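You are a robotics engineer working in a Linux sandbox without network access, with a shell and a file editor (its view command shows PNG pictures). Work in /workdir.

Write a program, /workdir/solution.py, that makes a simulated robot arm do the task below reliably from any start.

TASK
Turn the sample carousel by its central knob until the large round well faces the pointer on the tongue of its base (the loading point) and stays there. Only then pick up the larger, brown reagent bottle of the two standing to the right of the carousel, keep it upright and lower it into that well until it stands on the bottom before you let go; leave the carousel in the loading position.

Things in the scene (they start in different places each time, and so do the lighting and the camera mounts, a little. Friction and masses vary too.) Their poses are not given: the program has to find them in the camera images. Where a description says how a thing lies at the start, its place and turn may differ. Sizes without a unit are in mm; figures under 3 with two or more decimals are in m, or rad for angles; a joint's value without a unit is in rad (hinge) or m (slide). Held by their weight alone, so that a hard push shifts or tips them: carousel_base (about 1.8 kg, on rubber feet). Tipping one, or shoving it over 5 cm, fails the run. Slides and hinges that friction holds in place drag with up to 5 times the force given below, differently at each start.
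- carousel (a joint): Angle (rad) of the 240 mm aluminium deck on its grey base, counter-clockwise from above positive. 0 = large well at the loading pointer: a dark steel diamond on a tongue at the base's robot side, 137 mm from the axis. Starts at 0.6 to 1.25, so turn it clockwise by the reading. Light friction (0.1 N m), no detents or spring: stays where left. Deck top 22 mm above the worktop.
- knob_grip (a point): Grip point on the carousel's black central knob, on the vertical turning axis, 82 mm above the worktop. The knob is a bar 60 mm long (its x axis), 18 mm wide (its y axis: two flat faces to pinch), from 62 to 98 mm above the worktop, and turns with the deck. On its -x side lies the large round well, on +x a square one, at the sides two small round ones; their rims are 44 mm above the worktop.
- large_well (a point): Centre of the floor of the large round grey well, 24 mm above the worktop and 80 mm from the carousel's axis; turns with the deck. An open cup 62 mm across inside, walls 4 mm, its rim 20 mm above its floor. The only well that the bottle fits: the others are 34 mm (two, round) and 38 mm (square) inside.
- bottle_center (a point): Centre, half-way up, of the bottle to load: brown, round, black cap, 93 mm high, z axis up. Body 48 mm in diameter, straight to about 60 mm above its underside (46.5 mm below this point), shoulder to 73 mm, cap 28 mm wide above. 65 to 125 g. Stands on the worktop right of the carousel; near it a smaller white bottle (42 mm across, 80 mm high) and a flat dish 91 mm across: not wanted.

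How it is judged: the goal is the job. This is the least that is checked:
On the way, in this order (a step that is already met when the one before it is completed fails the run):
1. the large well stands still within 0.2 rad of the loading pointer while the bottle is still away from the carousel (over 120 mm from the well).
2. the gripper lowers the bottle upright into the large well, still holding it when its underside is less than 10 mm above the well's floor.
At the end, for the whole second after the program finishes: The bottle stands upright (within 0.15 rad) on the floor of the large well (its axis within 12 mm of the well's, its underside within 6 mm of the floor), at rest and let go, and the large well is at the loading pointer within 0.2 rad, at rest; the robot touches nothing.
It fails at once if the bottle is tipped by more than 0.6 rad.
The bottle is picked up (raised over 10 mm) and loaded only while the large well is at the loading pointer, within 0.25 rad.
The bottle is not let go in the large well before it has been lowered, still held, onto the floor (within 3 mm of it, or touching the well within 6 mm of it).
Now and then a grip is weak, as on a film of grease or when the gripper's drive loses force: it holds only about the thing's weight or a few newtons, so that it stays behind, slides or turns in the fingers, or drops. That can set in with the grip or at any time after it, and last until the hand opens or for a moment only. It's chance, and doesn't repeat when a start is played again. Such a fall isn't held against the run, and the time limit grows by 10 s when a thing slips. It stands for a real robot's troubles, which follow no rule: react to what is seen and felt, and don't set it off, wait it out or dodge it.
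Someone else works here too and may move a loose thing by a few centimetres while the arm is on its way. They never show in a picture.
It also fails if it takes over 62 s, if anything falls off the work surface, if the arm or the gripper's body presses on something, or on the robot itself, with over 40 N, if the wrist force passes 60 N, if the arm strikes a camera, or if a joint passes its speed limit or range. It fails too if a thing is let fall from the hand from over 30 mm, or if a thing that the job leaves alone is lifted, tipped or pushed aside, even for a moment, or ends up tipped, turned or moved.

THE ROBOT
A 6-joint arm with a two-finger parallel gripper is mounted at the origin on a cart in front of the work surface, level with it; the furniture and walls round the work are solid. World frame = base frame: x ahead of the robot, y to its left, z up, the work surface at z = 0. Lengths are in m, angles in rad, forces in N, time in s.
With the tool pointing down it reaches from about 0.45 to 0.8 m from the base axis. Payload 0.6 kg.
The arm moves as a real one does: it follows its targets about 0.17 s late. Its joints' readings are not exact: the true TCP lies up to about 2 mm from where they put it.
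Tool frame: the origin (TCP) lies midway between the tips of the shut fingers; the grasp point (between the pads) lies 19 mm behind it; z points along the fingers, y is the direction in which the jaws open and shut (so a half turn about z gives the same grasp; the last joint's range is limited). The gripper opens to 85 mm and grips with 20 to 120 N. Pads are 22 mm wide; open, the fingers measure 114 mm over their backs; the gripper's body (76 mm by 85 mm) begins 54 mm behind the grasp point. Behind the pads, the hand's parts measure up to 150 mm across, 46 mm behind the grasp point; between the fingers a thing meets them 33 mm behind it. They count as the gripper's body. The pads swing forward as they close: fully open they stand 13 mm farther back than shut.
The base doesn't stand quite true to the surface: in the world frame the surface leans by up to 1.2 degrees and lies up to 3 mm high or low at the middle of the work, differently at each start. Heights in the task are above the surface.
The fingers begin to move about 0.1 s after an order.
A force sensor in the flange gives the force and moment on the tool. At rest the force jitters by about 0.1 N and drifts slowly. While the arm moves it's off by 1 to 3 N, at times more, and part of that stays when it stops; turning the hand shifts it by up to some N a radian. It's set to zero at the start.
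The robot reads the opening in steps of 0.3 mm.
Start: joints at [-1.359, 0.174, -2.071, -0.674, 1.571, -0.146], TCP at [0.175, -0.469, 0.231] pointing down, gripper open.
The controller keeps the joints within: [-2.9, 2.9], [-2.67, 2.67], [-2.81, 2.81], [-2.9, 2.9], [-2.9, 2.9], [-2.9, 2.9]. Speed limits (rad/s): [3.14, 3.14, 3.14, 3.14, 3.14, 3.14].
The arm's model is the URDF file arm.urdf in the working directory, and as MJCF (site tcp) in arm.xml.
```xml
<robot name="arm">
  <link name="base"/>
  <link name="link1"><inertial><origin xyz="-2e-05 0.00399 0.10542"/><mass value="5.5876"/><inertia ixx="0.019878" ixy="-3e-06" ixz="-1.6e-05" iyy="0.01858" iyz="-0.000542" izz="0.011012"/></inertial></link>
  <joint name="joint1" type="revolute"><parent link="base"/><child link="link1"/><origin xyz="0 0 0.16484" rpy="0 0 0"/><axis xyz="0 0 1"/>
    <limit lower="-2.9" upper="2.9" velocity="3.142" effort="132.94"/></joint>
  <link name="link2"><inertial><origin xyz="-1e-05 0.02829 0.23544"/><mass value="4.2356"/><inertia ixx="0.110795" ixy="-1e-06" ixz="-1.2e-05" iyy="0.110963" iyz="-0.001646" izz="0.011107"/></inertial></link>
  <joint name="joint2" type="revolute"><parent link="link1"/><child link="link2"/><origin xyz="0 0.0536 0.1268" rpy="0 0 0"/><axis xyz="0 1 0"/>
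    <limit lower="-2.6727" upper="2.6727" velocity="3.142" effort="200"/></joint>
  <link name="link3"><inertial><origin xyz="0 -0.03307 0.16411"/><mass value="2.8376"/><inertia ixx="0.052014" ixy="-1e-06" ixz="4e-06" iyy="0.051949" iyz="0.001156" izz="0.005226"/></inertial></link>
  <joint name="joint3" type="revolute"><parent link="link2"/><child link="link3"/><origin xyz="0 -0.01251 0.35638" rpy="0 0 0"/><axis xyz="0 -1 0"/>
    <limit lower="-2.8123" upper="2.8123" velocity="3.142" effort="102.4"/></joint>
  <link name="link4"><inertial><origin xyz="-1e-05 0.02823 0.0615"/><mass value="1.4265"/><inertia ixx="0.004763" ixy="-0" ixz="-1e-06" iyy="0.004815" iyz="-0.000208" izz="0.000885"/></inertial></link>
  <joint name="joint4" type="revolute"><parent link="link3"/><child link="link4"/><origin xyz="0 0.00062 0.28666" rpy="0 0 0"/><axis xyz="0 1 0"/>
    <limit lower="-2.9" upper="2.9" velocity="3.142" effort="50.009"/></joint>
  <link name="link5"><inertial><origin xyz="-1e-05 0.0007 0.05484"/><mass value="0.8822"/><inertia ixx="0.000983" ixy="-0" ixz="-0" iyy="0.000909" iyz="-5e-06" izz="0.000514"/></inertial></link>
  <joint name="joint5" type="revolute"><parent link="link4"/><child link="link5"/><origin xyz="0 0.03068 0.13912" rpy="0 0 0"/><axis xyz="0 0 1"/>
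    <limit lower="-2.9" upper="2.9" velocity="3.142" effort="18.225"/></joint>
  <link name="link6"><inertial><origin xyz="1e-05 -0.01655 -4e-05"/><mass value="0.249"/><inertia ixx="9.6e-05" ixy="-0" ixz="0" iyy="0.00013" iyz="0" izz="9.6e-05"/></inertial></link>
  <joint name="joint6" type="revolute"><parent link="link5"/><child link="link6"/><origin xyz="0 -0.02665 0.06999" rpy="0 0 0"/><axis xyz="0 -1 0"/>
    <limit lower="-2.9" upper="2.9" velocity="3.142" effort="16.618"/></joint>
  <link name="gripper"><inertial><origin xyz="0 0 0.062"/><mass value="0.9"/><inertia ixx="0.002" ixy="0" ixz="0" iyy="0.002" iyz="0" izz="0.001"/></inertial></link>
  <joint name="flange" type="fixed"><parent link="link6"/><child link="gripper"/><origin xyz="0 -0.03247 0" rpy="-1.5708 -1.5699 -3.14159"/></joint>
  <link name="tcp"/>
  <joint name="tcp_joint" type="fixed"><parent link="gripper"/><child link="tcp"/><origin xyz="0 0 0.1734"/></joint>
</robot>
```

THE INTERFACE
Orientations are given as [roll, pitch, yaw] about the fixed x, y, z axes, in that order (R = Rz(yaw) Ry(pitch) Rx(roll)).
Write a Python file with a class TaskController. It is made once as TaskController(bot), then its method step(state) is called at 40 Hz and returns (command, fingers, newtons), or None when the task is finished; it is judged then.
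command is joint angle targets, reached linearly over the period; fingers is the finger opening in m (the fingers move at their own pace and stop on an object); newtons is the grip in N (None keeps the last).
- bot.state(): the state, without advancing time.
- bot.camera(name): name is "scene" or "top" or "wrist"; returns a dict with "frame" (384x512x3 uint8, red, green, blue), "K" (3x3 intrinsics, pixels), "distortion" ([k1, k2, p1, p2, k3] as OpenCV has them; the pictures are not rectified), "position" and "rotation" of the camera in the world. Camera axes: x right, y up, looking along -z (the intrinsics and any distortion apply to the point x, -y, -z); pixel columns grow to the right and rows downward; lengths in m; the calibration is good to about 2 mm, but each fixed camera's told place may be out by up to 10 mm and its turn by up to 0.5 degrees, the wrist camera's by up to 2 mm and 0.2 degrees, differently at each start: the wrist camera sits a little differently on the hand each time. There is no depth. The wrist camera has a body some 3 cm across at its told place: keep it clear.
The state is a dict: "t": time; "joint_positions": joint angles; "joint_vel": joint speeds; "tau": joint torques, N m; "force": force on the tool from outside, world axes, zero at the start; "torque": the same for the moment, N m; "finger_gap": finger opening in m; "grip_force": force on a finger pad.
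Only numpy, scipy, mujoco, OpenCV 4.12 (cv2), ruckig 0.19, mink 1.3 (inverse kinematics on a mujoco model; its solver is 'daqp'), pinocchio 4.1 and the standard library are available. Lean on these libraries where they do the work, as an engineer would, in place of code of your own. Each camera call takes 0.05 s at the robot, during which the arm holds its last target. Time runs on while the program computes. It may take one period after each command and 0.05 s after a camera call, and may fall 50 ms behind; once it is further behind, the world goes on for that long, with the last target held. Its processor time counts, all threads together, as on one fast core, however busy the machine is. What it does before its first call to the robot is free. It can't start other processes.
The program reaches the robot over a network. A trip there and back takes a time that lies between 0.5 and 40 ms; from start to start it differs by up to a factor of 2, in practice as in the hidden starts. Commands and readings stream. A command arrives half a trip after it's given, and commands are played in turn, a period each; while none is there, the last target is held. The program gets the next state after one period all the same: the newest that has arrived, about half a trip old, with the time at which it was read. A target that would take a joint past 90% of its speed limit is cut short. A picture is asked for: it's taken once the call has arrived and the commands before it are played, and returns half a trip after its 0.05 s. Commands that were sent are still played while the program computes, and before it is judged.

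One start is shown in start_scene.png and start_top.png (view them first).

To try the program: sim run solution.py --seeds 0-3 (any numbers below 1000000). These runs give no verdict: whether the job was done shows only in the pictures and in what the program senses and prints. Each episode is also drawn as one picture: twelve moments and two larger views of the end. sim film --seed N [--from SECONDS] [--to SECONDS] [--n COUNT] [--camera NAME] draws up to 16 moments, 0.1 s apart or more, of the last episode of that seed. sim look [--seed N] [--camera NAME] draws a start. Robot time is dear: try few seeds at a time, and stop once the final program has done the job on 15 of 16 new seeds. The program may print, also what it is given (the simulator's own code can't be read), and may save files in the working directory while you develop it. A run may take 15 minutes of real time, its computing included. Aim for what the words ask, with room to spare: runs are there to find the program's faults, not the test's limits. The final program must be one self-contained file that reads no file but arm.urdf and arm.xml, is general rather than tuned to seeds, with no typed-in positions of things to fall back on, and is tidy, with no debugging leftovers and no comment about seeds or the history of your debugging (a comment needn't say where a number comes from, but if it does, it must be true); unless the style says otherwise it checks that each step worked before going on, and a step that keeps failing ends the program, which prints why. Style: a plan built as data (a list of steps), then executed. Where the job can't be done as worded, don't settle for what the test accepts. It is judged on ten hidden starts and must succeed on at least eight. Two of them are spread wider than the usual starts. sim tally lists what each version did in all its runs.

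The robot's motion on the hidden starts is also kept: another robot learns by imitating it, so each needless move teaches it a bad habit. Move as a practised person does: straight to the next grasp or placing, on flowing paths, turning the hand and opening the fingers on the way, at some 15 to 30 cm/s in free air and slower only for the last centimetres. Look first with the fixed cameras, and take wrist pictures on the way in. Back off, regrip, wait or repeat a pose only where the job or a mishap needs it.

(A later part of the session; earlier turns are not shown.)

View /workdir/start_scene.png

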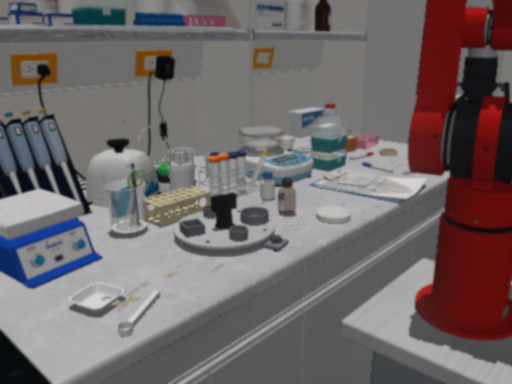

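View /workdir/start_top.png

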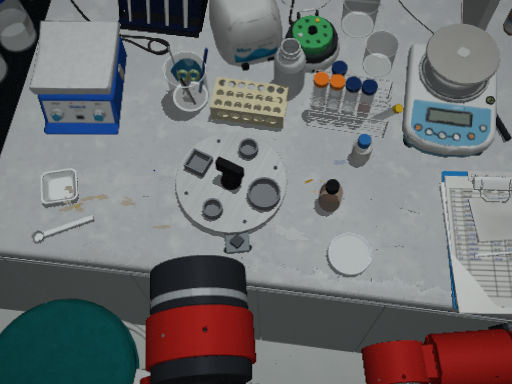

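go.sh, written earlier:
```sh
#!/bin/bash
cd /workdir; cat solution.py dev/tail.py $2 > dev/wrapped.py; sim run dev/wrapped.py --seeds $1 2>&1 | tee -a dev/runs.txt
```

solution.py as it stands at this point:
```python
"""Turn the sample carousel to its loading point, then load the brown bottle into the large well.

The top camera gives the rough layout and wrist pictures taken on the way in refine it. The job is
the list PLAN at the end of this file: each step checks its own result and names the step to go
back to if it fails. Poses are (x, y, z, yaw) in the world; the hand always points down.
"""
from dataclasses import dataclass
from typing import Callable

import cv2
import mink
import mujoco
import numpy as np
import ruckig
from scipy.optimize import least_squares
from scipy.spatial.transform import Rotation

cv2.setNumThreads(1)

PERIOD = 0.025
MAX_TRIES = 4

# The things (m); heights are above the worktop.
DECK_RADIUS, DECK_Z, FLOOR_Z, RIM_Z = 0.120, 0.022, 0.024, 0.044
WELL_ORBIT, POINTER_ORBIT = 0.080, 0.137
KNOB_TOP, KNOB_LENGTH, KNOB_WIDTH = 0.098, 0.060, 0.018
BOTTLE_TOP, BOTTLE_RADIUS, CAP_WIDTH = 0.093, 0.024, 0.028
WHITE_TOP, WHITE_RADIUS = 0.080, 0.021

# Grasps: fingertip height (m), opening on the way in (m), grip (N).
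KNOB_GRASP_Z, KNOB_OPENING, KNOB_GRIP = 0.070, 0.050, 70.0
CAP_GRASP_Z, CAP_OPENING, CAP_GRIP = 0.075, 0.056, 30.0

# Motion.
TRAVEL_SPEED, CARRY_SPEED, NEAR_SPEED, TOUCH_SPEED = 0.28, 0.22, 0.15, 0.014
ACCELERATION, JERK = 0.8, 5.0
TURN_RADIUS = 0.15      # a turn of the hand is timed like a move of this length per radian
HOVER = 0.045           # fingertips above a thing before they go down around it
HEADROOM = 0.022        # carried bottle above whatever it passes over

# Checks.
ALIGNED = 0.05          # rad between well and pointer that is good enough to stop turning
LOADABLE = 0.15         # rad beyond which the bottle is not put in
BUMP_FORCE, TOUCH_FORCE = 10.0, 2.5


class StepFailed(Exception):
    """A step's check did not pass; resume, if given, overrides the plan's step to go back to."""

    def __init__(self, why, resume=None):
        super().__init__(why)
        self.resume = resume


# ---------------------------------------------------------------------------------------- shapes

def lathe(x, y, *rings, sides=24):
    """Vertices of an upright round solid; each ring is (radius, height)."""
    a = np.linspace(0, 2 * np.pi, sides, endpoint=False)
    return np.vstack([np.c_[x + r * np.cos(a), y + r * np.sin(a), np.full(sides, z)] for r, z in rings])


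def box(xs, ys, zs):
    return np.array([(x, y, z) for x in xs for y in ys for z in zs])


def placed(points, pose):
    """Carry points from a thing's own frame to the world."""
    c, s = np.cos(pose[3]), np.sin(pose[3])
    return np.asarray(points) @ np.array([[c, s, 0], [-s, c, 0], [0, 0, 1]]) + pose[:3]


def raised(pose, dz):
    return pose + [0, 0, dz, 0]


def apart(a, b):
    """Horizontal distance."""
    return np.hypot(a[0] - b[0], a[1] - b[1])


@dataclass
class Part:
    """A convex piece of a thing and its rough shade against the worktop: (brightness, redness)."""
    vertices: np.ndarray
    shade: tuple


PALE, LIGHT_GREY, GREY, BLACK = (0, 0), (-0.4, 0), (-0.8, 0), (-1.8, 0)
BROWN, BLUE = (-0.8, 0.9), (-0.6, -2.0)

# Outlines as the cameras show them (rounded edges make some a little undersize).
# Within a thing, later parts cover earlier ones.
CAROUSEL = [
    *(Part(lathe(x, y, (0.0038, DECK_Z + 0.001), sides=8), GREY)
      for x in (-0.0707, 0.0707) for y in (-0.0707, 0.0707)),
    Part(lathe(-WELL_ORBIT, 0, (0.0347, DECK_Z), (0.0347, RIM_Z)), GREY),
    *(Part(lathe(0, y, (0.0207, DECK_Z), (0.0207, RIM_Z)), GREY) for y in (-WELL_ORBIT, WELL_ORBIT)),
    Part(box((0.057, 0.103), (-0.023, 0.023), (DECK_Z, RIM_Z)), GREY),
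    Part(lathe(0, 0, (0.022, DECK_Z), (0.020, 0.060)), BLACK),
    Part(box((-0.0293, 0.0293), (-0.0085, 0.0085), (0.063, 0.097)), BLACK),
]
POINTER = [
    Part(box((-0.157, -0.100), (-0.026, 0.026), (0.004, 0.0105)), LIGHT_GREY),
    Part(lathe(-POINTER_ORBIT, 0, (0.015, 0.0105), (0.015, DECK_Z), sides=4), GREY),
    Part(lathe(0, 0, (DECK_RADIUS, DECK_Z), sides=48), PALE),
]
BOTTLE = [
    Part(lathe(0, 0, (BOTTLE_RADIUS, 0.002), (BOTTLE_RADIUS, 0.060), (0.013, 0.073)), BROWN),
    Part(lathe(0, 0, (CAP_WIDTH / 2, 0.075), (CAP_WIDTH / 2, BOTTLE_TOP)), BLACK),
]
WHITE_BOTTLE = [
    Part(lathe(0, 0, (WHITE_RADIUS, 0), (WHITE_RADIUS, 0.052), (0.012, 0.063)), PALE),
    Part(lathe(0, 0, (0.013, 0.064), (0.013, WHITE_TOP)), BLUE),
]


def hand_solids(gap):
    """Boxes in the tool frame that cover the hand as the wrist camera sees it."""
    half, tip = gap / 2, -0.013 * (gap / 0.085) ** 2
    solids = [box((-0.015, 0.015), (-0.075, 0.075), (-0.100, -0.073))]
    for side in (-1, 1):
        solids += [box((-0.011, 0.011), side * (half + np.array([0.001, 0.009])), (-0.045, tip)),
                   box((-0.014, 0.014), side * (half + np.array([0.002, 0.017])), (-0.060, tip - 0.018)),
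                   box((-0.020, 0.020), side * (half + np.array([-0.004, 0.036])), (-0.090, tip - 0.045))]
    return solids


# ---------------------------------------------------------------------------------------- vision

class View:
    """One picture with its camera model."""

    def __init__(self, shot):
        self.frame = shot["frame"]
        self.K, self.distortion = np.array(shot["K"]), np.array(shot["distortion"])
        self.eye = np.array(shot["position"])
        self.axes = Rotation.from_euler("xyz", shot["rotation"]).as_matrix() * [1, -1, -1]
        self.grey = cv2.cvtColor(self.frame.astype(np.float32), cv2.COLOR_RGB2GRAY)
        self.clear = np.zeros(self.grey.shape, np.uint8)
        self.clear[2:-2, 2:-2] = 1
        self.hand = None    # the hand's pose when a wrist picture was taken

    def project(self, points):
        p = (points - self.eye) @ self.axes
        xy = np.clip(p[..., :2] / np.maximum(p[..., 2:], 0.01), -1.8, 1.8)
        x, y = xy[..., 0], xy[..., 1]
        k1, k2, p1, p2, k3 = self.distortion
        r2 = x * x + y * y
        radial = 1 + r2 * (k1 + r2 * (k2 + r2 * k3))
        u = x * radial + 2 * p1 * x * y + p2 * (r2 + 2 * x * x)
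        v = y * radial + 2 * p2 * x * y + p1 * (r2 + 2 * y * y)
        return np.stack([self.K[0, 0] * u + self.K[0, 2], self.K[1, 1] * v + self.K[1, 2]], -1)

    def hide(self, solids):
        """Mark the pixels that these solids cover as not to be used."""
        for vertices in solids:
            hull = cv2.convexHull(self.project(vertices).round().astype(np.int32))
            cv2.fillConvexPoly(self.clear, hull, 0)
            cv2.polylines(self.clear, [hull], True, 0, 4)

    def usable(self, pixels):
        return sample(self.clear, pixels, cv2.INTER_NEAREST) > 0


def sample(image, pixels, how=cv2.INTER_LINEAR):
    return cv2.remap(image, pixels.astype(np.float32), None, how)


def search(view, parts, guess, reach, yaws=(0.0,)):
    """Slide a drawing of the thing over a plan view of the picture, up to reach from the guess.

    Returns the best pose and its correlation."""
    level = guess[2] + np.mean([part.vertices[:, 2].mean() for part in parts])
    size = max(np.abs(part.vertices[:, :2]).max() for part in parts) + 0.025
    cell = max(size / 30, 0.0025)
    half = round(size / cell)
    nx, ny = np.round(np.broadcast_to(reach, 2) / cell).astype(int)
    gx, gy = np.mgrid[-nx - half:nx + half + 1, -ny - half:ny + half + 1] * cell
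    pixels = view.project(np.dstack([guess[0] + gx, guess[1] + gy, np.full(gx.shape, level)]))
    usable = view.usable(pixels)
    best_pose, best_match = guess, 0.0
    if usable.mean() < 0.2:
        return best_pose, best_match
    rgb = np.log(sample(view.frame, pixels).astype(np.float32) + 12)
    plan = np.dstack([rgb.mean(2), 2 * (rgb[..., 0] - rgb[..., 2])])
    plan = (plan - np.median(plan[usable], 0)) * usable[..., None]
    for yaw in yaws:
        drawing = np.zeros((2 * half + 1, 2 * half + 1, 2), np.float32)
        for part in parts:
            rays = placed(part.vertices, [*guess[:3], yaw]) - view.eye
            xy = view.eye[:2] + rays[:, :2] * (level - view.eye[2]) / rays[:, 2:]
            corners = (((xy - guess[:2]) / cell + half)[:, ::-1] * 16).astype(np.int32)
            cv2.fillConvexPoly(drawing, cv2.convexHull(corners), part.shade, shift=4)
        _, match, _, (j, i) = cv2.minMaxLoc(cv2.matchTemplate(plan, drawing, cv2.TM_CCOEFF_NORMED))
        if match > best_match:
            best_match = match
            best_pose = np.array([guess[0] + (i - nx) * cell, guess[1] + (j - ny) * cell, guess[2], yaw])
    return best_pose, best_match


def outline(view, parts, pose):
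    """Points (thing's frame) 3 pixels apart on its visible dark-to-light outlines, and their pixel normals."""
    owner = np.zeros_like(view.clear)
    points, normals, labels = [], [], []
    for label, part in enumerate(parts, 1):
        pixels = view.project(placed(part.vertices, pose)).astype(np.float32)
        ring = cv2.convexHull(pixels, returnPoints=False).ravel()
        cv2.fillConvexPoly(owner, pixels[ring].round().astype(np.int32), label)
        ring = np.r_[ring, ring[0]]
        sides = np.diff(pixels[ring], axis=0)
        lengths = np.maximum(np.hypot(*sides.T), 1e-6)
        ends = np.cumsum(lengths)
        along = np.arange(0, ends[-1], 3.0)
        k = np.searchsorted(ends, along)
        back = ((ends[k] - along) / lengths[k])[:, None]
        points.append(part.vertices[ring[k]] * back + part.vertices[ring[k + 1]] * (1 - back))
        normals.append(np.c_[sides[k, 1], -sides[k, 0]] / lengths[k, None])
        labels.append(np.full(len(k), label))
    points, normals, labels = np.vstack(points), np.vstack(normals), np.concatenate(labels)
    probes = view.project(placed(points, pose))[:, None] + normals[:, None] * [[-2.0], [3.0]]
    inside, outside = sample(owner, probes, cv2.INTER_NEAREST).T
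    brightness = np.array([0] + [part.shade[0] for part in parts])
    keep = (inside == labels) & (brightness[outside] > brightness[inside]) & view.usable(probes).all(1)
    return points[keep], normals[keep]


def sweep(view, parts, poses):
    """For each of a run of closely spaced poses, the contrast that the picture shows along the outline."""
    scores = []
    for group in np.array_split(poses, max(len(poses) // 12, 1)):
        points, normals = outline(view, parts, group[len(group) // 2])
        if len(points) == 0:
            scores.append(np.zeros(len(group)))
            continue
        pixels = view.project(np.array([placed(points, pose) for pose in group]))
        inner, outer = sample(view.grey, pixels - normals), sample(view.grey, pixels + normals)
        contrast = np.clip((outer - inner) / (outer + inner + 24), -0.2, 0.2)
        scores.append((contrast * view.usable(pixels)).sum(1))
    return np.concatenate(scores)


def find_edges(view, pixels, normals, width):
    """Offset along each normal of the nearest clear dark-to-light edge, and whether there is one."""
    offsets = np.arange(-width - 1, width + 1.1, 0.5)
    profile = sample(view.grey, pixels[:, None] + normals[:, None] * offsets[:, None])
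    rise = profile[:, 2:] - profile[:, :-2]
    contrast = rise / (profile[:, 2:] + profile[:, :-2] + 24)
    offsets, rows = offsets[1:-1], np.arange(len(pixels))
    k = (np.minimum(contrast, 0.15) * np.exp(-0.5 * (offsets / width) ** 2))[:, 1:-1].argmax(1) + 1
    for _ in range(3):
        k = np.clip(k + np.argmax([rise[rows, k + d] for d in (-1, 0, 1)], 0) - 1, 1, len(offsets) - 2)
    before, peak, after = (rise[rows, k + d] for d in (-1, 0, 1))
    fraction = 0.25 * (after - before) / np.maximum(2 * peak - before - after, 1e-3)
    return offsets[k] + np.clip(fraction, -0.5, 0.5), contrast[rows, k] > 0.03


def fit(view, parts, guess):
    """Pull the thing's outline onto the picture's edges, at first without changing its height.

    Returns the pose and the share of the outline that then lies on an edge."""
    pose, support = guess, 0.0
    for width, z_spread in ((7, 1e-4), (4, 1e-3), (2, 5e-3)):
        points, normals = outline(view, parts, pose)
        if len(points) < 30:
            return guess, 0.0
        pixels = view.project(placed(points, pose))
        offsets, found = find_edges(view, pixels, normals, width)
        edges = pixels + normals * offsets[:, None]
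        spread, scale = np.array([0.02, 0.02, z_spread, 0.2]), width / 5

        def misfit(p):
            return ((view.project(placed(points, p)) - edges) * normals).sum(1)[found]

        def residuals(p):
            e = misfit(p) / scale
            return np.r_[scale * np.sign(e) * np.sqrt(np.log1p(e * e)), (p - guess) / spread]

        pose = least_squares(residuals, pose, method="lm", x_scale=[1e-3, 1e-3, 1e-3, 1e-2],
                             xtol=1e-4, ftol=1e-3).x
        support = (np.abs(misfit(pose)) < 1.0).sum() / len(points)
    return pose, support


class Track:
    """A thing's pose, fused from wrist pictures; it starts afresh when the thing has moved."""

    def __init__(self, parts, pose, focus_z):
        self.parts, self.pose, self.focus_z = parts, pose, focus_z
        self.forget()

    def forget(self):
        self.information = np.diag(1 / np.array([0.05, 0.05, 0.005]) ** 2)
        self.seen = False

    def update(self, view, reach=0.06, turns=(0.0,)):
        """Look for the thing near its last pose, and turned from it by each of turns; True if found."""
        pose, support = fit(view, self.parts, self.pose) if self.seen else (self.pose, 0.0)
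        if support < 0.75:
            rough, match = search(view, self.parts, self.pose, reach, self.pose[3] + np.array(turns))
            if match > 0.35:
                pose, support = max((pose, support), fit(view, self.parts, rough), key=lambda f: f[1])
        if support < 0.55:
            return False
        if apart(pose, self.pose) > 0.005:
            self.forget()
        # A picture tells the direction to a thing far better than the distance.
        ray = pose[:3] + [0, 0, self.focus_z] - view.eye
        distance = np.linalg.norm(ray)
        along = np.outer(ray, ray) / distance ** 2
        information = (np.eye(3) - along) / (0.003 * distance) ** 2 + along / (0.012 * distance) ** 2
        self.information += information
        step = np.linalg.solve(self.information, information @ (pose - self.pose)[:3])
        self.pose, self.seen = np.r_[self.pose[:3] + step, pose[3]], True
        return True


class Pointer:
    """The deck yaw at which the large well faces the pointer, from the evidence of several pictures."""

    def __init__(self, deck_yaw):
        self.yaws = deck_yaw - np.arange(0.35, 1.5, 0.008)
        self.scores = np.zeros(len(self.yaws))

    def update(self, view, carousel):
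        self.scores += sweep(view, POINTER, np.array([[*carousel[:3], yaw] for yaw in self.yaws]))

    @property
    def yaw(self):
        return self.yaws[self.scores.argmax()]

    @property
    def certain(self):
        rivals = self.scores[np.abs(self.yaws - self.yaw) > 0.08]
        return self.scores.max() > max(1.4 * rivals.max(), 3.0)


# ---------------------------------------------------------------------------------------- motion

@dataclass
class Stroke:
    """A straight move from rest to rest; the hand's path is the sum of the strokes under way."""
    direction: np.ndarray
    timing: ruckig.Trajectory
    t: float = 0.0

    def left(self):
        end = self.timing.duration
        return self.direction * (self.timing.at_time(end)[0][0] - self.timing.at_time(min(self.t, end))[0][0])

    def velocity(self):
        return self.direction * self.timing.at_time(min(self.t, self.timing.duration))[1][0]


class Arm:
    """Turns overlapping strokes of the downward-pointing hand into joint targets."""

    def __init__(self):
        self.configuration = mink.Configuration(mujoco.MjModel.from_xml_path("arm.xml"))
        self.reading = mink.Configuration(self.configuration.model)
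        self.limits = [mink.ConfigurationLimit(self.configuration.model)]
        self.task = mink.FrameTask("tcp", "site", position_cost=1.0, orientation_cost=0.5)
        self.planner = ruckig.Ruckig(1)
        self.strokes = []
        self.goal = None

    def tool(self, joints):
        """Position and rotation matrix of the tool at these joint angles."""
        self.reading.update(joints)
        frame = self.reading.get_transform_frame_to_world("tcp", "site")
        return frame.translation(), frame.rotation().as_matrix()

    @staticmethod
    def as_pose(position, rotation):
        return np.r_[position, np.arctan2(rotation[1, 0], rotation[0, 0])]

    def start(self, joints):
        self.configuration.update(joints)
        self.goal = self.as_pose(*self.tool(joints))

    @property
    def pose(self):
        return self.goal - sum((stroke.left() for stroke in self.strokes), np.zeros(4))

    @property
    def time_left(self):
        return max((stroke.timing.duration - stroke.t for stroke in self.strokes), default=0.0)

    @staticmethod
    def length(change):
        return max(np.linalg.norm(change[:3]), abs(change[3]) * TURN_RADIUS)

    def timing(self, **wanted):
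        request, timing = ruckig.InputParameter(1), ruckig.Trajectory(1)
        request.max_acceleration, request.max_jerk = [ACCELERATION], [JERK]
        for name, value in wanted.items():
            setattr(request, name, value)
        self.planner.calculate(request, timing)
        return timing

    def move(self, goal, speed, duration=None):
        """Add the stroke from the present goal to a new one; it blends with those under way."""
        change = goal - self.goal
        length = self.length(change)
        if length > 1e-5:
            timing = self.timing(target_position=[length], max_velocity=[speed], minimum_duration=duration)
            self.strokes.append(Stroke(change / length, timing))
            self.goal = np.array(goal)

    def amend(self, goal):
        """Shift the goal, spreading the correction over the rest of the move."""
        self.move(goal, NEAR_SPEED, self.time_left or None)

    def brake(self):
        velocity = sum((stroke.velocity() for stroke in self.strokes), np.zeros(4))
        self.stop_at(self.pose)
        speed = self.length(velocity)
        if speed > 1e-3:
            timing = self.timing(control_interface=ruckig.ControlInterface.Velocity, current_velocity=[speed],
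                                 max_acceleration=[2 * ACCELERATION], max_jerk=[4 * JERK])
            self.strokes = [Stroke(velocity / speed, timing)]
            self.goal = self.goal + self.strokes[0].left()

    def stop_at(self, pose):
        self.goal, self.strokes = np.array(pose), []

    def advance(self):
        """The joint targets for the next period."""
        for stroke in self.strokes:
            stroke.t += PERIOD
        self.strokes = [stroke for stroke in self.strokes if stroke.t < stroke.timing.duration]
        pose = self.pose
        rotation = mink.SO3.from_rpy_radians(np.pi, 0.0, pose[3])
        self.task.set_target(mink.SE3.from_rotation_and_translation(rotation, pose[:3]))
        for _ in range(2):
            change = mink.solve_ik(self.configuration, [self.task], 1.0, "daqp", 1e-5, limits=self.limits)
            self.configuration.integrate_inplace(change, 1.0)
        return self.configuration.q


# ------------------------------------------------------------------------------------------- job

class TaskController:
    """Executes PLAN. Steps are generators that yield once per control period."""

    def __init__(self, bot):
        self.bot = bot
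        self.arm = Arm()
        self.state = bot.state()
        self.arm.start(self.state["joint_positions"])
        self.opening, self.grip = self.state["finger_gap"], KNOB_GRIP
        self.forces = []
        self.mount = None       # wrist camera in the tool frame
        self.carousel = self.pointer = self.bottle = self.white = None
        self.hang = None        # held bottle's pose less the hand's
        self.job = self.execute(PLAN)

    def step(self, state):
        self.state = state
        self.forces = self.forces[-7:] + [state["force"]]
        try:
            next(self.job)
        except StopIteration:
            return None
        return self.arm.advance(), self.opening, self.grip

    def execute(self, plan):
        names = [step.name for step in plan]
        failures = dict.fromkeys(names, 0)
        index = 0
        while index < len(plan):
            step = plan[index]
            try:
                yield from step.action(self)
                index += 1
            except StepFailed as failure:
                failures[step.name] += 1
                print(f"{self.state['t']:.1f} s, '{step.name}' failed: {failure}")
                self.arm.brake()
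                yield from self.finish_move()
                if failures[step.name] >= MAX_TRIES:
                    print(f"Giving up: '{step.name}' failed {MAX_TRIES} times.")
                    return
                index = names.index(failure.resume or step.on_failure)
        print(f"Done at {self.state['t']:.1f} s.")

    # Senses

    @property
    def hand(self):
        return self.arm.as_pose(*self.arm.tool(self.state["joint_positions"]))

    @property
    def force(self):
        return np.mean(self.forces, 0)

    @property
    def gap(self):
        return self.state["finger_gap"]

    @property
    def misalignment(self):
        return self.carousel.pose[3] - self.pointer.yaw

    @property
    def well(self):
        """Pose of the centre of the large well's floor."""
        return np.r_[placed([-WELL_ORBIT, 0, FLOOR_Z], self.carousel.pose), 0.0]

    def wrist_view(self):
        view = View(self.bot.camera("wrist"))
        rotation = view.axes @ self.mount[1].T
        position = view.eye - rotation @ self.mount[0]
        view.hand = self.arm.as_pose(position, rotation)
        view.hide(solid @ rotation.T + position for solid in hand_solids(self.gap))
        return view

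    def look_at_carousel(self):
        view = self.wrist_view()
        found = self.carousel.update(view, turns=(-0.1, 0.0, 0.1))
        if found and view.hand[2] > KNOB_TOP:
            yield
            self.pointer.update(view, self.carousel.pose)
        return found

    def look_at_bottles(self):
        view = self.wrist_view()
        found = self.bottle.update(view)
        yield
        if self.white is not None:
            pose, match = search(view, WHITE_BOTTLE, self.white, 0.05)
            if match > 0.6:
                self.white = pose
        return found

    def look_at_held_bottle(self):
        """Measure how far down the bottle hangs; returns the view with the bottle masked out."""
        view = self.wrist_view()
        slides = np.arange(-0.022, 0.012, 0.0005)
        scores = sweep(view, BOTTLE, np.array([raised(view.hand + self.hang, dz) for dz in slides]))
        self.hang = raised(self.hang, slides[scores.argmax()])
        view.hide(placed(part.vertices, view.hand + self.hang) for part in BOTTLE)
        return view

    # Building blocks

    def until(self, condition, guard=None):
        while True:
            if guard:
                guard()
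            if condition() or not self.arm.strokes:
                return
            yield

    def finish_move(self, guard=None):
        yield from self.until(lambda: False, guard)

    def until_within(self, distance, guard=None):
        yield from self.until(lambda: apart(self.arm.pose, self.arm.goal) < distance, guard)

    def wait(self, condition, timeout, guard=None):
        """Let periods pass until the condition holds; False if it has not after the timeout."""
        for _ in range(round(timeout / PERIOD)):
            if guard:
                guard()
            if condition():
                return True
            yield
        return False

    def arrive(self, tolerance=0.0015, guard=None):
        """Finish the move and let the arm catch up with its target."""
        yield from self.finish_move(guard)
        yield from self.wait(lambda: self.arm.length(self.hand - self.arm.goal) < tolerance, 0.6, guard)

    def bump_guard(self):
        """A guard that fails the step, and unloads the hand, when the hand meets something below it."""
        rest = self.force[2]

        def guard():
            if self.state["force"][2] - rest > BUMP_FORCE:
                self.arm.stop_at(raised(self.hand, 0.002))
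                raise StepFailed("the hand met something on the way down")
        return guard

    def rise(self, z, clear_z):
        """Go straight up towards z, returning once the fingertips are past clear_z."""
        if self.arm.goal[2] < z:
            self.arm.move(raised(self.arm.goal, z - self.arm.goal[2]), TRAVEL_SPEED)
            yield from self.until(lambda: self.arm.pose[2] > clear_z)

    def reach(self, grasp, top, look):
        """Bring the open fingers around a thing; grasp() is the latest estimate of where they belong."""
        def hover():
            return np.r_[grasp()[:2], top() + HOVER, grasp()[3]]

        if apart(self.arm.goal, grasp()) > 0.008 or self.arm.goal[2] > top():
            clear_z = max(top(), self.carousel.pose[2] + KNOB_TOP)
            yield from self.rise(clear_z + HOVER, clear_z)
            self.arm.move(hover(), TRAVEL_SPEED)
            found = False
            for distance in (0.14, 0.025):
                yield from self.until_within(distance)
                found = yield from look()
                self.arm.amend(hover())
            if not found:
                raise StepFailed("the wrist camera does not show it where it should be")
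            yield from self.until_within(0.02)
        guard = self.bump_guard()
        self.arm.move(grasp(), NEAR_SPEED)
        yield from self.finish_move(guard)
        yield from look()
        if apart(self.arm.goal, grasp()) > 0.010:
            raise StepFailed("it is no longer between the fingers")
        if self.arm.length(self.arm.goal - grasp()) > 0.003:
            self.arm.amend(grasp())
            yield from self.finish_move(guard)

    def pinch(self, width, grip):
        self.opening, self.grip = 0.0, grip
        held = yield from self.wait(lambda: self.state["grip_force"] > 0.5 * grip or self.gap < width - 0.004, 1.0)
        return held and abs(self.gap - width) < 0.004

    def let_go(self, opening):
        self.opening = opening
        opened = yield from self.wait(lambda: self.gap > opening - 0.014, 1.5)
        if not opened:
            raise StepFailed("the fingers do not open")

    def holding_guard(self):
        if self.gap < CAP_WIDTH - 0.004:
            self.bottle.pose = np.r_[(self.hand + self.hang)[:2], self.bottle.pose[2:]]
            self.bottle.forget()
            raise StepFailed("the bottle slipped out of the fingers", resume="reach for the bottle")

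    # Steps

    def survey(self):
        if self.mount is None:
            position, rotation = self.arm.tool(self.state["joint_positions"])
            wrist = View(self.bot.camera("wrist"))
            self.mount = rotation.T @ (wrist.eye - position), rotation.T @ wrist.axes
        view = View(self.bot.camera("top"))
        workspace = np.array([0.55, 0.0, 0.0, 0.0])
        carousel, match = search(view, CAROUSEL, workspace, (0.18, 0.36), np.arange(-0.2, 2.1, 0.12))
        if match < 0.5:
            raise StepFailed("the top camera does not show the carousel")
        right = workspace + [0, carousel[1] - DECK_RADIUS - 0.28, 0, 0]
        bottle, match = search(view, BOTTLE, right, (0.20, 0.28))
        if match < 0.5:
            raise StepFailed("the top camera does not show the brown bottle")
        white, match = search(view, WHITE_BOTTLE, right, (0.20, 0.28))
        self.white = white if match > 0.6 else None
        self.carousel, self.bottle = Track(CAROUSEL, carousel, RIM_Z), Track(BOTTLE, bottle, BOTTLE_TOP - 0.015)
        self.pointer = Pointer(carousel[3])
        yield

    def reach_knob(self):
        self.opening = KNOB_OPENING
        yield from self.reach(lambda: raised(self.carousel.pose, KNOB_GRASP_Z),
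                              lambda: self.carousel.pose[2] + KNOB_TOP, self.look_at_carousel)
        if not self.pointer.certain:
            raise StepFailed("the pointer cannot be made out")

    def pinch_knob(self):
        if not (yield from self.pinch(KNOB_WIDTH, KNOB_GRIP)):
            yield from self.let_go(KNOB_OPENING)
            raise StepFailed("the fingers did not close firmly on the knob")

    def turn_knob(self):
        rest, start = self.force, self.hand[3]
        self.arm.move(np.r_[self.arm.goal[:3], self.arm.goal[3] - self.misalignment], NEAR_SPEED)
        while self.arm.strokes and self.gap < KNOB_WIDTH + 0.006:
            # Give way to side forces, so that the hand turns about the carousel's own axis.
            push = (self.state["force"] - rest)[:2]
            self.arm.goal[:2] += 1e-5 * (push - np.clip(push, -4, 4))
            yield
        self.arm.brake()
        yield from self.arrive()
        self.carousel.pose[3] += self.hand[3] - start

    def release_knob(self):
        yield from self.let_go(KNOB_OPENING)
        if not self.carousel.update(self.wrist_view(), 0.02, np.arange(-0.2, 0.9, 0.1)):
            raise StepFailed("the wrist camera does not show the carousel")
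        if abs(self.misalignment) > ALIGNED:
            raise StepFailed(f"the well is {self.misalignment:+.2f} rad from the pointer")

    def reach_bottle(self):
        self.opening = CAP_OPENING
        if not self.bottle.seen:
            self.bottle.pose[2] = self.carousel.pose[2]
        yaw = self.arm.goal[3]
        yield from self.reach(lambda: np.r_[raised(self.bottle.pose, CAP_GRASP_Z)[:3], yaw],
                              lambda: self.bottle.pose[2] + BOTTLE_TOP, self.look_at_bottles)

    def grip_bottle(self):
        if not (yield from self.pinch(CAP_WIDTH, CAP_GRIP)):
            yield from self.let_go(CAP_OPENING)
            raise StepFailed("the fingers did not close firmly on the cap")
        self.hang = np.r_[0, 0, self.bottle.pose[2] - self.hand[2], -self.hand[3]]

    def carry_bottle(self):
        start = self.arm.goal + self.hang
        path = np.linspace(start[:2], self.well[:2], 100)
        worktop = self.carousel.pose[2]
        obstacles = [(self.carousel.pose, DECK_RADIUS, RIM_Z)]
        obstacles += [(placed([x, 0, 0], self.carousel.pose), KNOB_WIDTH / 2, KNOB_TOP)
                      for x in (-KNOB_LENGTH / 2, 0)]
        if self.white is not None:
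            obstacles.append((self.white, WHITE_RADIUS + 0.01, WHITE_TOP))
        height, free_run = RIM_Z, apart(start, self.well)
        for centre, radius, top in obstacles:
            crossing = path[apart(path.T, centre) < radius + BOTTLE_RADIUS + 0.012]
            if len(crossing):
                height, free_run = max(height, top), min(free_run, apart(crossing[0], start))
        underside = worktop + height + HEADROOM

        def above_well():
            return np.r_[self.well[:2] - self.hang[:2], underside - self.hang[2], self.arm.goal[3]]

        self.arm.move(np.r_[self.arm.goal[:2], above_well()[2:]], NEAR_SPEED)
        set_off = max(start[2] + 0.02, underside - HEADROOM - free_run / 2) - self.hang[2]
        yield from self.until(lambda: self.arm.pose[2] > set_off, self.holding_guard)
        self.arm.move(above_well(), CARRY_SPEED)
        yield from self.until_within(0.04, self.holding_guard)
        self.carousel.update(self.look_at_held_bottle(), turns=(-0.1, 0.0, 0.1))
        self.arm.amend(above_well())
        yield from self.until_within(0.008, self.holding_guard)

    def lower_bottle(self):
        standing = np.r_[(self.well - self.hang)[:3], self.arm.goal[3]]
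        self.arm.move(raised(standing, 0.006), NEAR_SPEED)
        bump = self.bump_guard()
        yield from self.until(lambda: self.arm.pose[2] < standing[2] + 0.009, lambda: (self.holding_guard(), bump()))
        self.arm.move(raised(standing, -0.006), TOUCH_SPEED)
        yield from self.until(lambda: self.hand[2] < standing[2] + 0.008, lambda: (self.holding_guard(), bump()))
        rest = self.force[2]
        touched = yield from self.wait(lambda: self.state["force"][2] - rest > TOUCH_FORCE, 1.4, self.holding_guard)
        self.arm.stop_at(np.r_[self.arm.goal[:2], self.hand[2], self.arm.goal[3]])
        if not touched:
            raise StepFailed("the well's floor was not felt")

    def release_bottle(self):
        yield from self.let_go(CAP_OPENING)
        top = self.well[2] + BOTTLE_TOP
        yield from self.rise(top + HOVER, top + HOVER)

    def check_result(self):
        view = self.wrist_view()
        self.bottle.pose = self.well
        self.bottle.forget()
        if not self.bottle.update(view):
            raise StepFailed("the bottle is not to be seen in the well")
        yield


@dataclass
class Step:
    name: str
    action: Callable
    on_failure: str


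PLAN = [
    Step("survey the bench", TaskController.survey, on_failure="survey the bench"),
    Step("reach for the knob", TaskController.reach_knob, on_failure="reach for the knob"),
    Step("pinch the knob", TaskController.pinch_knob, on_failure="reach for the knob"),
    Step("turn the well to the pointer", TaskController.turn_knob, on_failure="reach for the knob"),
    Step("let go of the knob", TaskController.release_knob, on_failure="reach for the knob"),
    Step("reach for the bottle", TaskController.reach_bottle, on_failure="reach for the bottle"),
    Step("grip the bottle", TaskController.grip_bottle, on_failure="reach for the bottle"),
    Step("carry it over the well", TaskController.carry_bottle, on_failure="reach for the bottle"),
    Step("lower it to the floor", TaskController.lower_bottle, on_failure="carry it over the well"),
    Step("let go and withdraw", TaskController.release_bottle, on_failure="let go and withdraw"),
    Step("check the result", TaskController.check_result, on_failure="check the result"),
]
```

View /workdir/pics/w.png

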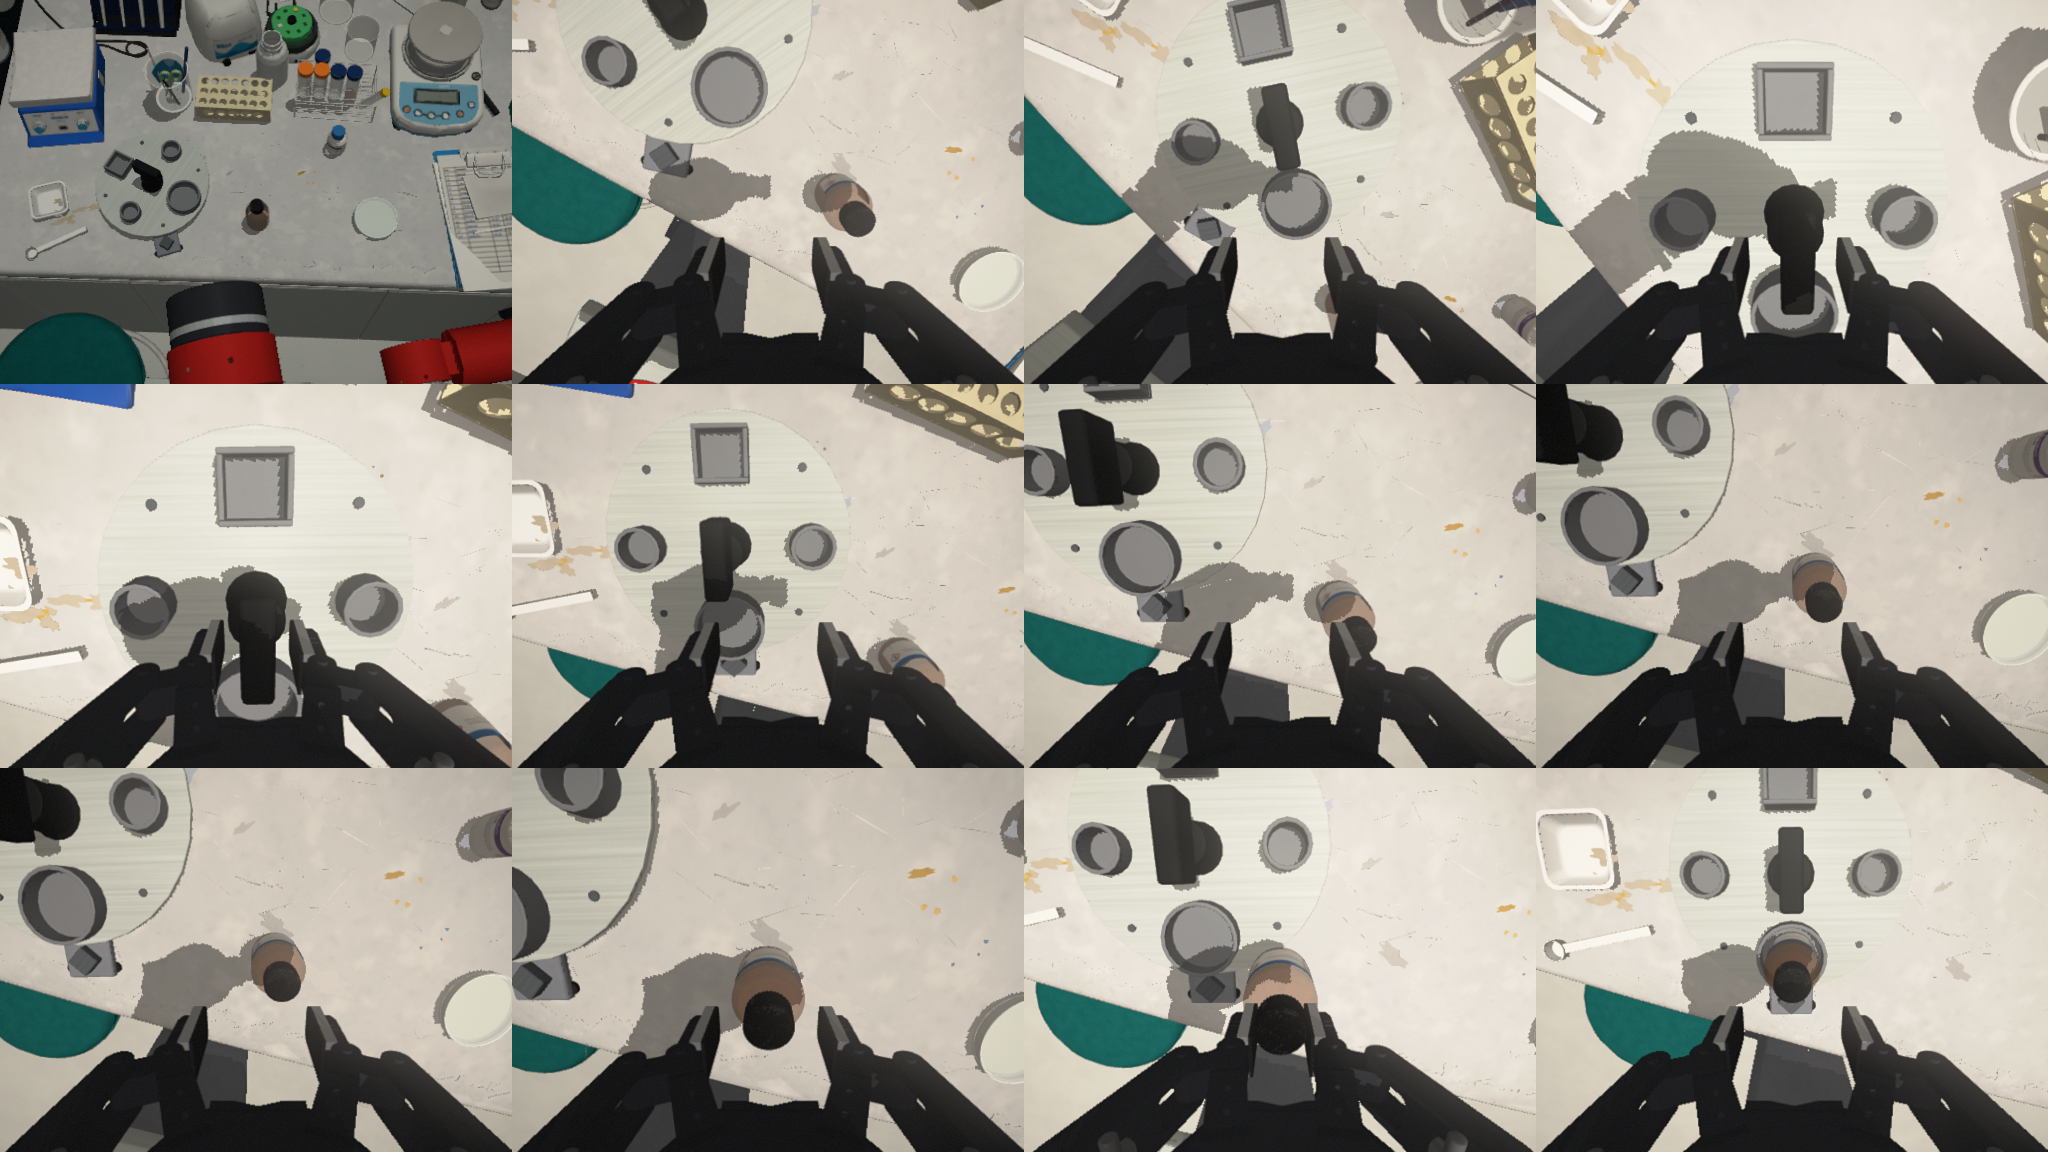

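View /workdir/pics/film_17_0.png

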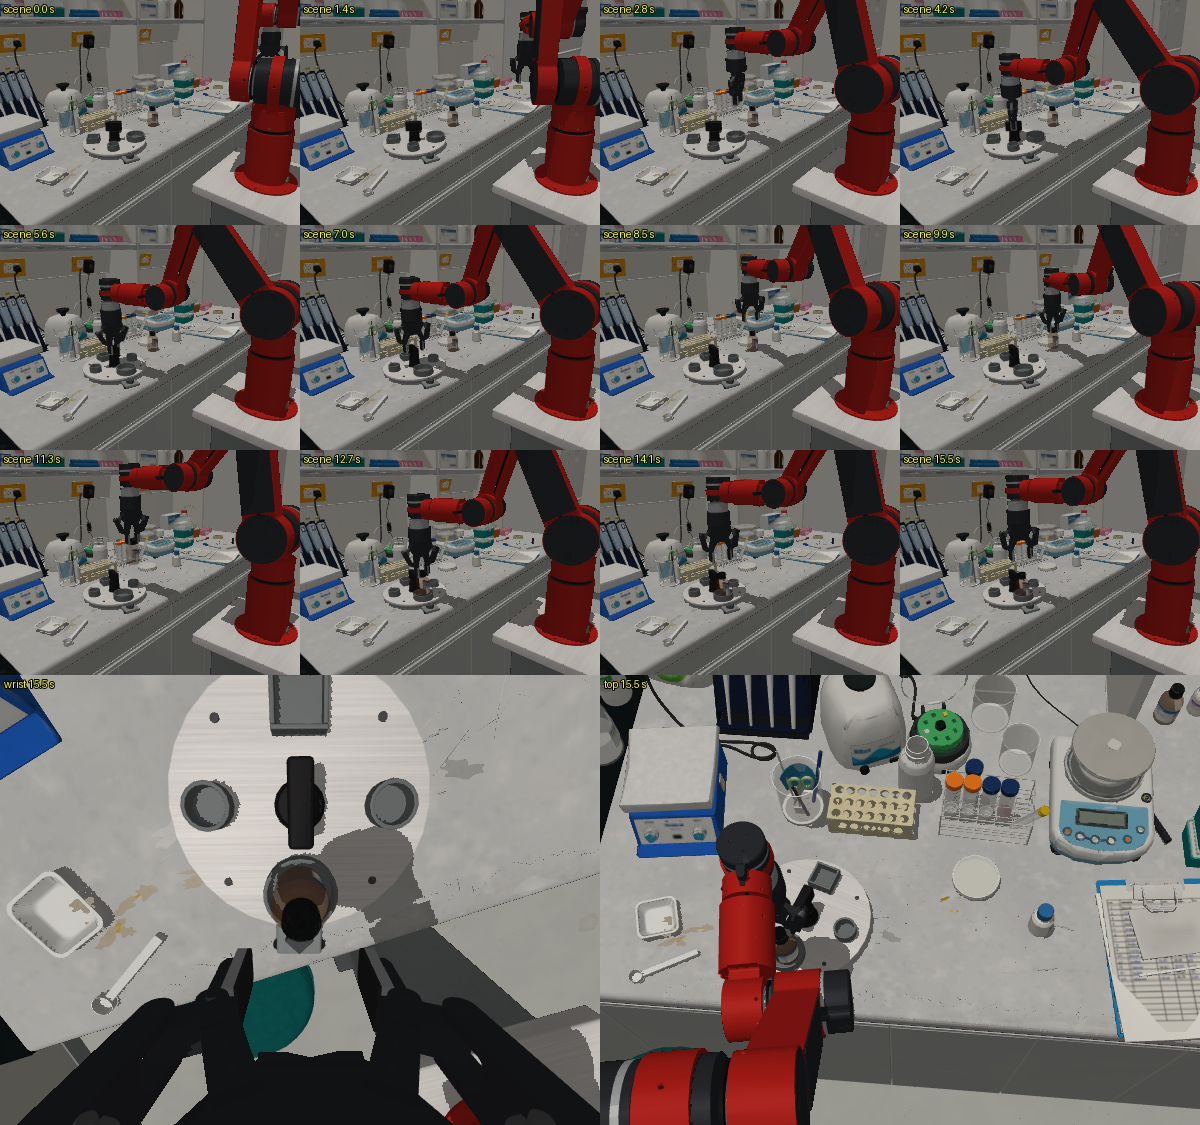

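```bash
cd /workdir; python - <<'E'
s=open('solution.py').read()
def rep(a,b):
    global s
    assert s.count(a)==1,a
    s=s.replace(a,b)
def between(a,b,new):
    global s
    i=s.index(a);j=s.index(b,i); s=s[:i]+new+s[j:]
rep('0.075, 0.056, 30.0','0.075, 0.056, 20.0')
rep('''    """Points (thing's frame) 3 pixels apart on its visible dark-to-light outlines, and their pixel normals."""''',
'''    """Points (thing's frame) 3 pixels apart on its visible dark-to-light outlines.

    Returns them, their pixel normals and the share of the thing that is in clear view."""''')
rep('''    keep = (inside == labels) & (brightness[outside] > brightness[inside]) & view.usable(probes).all(1)
    return points[keep], normals[keep]''','''    in_view = view.usable(probes).all(1)
    keep = (inside == labels) & (brightness[outside] > brightness[inside]) & in_view
    return points[keep], normals[keep], in_view.mean()''')
rep('points, normals = outline(view, parts, group','points, normals, _ = outline(view, parts, group')
rep('''        points, normals = outline(view, parts, pose)
        if len(points) < 30:''','''        points, normals, in_view = outline(view, parts, pose)
        if in_view < 0.5 or len(points) < 20:''')
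between('    def look_at_carousel','    def look_at_held','''    def look_at_carousel(self):
        view = self.wrist_view()
        found = self.carousel.update(view, turns=(-0.1, 0.0, 0.1))
        if found and view.hand[2] > KNOB_TOP:
            yield
            self.pointer.update(view, self.carousel.pose)
            yield
            self.bottle.update(view)
        return found

    def look_at_bottles(self):
        view = self.wrist_view()
        found = self.bottle.update(view)
        yield
        if self.white is not None:
            pose, match = search(view, WHITE_BOTTLE, self.white, 0.05)
            if match > 0.6:
                self.white = pose
        return found

''')
between('    def arrive','    def bump_guard','')
between('    def reach(self','    def pinch(','''    def reach(self, grasp, top, look):
        """Bring the open fingers around a thing; grasp() and top() are the latest estimates."""
        def hover():
            return np.r_[grasp()[:2], top() + HOVER, grasp()[3]]

        guard = None
        if apart(self.arm.goal, grasp()) > 0.008 or self.arm.goal[2] > top():
            clear_z = max(top(), self.carousel.pose[2] + KNOB_TOP)
            yield from self.rise(clear_z + HOVER, clear_z)
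            self.arm.move(hover(), TRAVEL_SPEED)
            yield from self.until_within(0.09)
            yield from look()
            self.arm.amend(hover())
            yield from self.until_within(0.015)
            self.arm.move(grasp(), NEAR_SPEED)
            yield from self.until(lambda: self.arm.pose[2] < top() + HOVER - 0.005)
            if not (yield from look()):
                raise StepFailed("the wrist camera does not show it where it should be")
            if apart(self.arm.goal, grasp()) > 0.008:
                self.arm.brake()
                self.arm.move(np.r_[grasp()[:2], self.arm.goal[2], grasp()[3]], NEAR_SPEED)
                yield from self.until_within(0.004)
        guard = self.bump_guard()
        self.arm.move(grasp(), NEAR_SPEED)
        yield from self.finish_move(guard)
        yield from look()
        if apart(self.arm.goal, grasp()) > 0.010:
            raise StepFailed("it is no longer between the fingers")
        if self.arm.length(self.arm.goal - grasp()) > 0.003:
            self.arm.amend(grasp())
            yield from self.finish_move(guard)

'''.replace("        guard = None\n",""))
between('    def turn_knob','    def release_knob','''    def turn_knob(self):
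        start = self.hand[3]
        self.arm.move(self.arm.goal - [0, 0, 0, self.misalignment], NEAR_SPEED)
        yield from self.until(lambda: self.gap > KNOB_WIDTH + 0.006)     # the knob prises a weak grip open
        self.arm.brake()
        yield from self.wait(lambda: abs(self.hand[3] - self.arm.goal[3]) < 0.02, 0.6)
        self.carousel.pose[3] += self.arm.goal[3] - start

''')
between('    def carry_bottle','    def lower_bottle','''    def carry_bottle(self):
        start = self.arm.goal + self.hang
        tall = [(placed([x, 0, 0], self.carousel.pose), KNOB_WIDTH / 2, KNOB_TOP) for x in (-KNOB_LENGTH / 2, 0)]
        if self.white is not None:
            tall.append((self.white, WHITE_RADIUS + 0.008, WHITE_TOP))
        via, height, free_run = plan_route(start[:2], self.well[:2], tall, self.carousel.pose)
        underside = self.carousel.pose[2] + height + HEADROOM

        def above(place):
            return np.r_[place[:2] - self.hang[:2], underside - self.hang[2], self.arm.goal[3]]

        self.arm.move(above(start), NEAR_SPEED)
        set_off = max(start[2] + 0.02, underside - HEADROOM - free_run / 2) - self.hang[2]
        yield from self.until(lambda: self.arm.pose[2] > set_off, self.holding_guard)
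        if via is not None:
            self.arm.move(above(via), CARRY_SPEED)
            yield from self.until_within(0.04, self.holding_guard)
        self.arm.move(above(self.well), CARRY_SPEED)
        yield from self.until_within(0.015, self.holding_guard)
        self.carousel.update(self.look_at_held_bottle(), turns=(-0.1, 0.0, 0.1))
        self.arm.amend(above(self.well))
        yield from self.until_within(0.008, self.holding_guard)

''')
rep('''# ------------------------------------------------------------------------------------------- job
''','''def plan_route(start, end, tall, carousel):
    """The bottle's way to the well: straight or gently bent round the tall things (centre, radius, top), else over.

    Returns the bend or None, the height to clear, and the distance to the first thing in the way."""
    def in_the_way(via, things):
        path = np.vstack([np.linspace(start, via, 40), np.linspace(via, end, 40)])
        crossings = [(path[apart(path.T, centre) < radius + BOTTLE_RADIUS + 0.012], top)
                     for centre, radius, top in things]
        return [(apart(points[0], start), top) for points, top in crossings if len(points)]

    line = end - start
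    across = np.array([-line[1], line[0]]) / max(np.linalg.norm(line), 1e-6)
    via = None
    if in_the_way(end, tall):
        bends = [start + share * line + offset * across
                 for share in (0.3, 0.5, 0.7) for offset in np.arange(-0.075, 0.08, 0.015)]
        # Stay between the two ends in x: beyond them lie the bench's edge and its other equipment.
        bends = [b for b in bends if min(start[0], end[0]) - 0.02 < b[0] < max(start[0], end[0]) + 0.02]
        via = min((b for b in bends if not in_the_way(b, tall)),
                  key=lambda b: apart(start, b) + apart(b, end), default=None)
    distances, tops = zip(*in_the_way(end if via is None else via, [*tall, (carousel, DECK_RADIUS, RIM_Z)]))
    return via, max(tops), min(distances)


# ------------------------------------------------------------------------------------------- job
''')
open('solution.py','w').write(s)
E
dev/go.sh 1-8
```

```text
seed 1: ran (14.56 s, 0.18 s of it while the program computed)
  peaks (forces smoothed over 0.04 s; joint_speed as a share of its limit): {'wrist_N': 12.52, 'joint_speed': 0.32}
  printed:
    Done at 13.2 s.
    /workdir/data/run_1799224384412.pkl misalign 0.004 pointer 8.3/3.8 bottle-well [ 0.4  0.1 -2.1]
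seed 2: ran (16.77 s, 0.11 s of it while the program computed)
  peaks (forces smoothed over 0.04 s; joint_speed as a share of its limit): {'wrist_N': 9.86, 'joint_speed': 0.32}; upsets: ['reagent_bottle was moved 19 mm at 8.1 s']
  printed:
    Done at 15.5 s.
    /workdir/data/run_1799224397442.pkl misalign 0.007 pointer 13.9/4.3 bottle-well [-0.8 -1.8 -3.1]
seed 3: ran (16.65 s, 0.09 s of it while the program computed)
  peaks (forces smoothed over 0.04 s; joint_speed as a share of its limit): {'wrist_N': 10.91, 'joint_speed': 0.31}; upsets: ['reagent_bottle was moved 25 mm at 0.9 s']
  printed:
    Done at 15.3 s.
    /workdir/data/run_1799224386053.pkl misalign 0.009 pointer 5.5/1.5 bottle-well [ 0.  -0.  -0.8]
seed 4: ran (14.84 s, 0.07 s of it while the program computed)
  peaks (forces smoothed over 0.04 s; joint_speed as a share of its limit): {'wrist_N': 9.7, 'joint_speed': 0.32}
  printed:
    Done at 13.5 s.
    /workdir/data/run_1799224392326.pkl misalign 0.011 pointer 14.9/4.4 bottle-well [-1.  -1.6 -1.5]
seed 5: ran (14.36 s, 0.05 s of it while the program computed)
  peaks (forces smoothed over 0.04 s; joint_speed as a share of its limit): {'wrist_N': 9.77, 'joint_speed': 0.31}
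  printed:
    Done at 13.1 s.
    /workdir/data/run_1799224415355.pkl misalign 0.009 pointer 8.6/3.4 bottle-well [-0.1 -0.4 -1.6]
seed 6: ran (15.22 s, 0.11 s of it while the program computed)
  peaks (forces smoothed over 0.04 s; joint_speed as a share of its limit): {'wrist_N': 19.15, 'joint_speed': 0.32}
  printed:
    Done at 13.9 s.
    /workdir/data/run_1799224418315.pkl misalign 0.010 pointer 14.6/4.3 bottle-well [-0.7 -0.2 -2.3]
seed 7: ran (15.22 s, 0.07 s of it while the program computed)
  peaks (forces smoothed over 0.04 s; joint_speed as a share of its limit): {'wrist_N': 9.65, 'joint_speed': 0.32}
  printed:
    Done at 13.9 s.
    /workdir/data/run_1799224422731.pkl misalign 0.013 pointer 11.2/3.4 bottle-well [-0.1  0.  -1.4]
seed 8: ran (16.92 s, 0.19 s of it while the program computed)
  peaks (forces smoothed over 0.04 s; joint_speed as a share of its limit): {'wrist_N': 13.0, 'joint_speed': 0.32}; upsets: ['reagent_bottle was moved 16 mm at 8.4 s']
  printed:
    Done at 15.6 s.
    /workdir/data/run_1799224439439.pkl misalign 0.011 pointer 18.3/4.6 bottle-well [ 1.2 -0.4 -2.5]
seed 1 drawn, picture: /workdir/pics/film_25_1.png
seed 2 drawn, picture: /workdir/pics/film_25_2.png
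seed 3 drawn, picture: /workdir/pics/film_25_3.png
seed 4 drawn, picture: /workdir/pics/film_25_4.png
seed 5 drawn, picture: /workdir/pics/film_25_5.png
seed 6 drawn, picture: /workdir/pics/film_25_6.png
seed 7 drawn, picture: /workdir/pics/film_25_7.png
seed 8 drawn, picture: /workdir/pics/film_25_8.png
8 run
```

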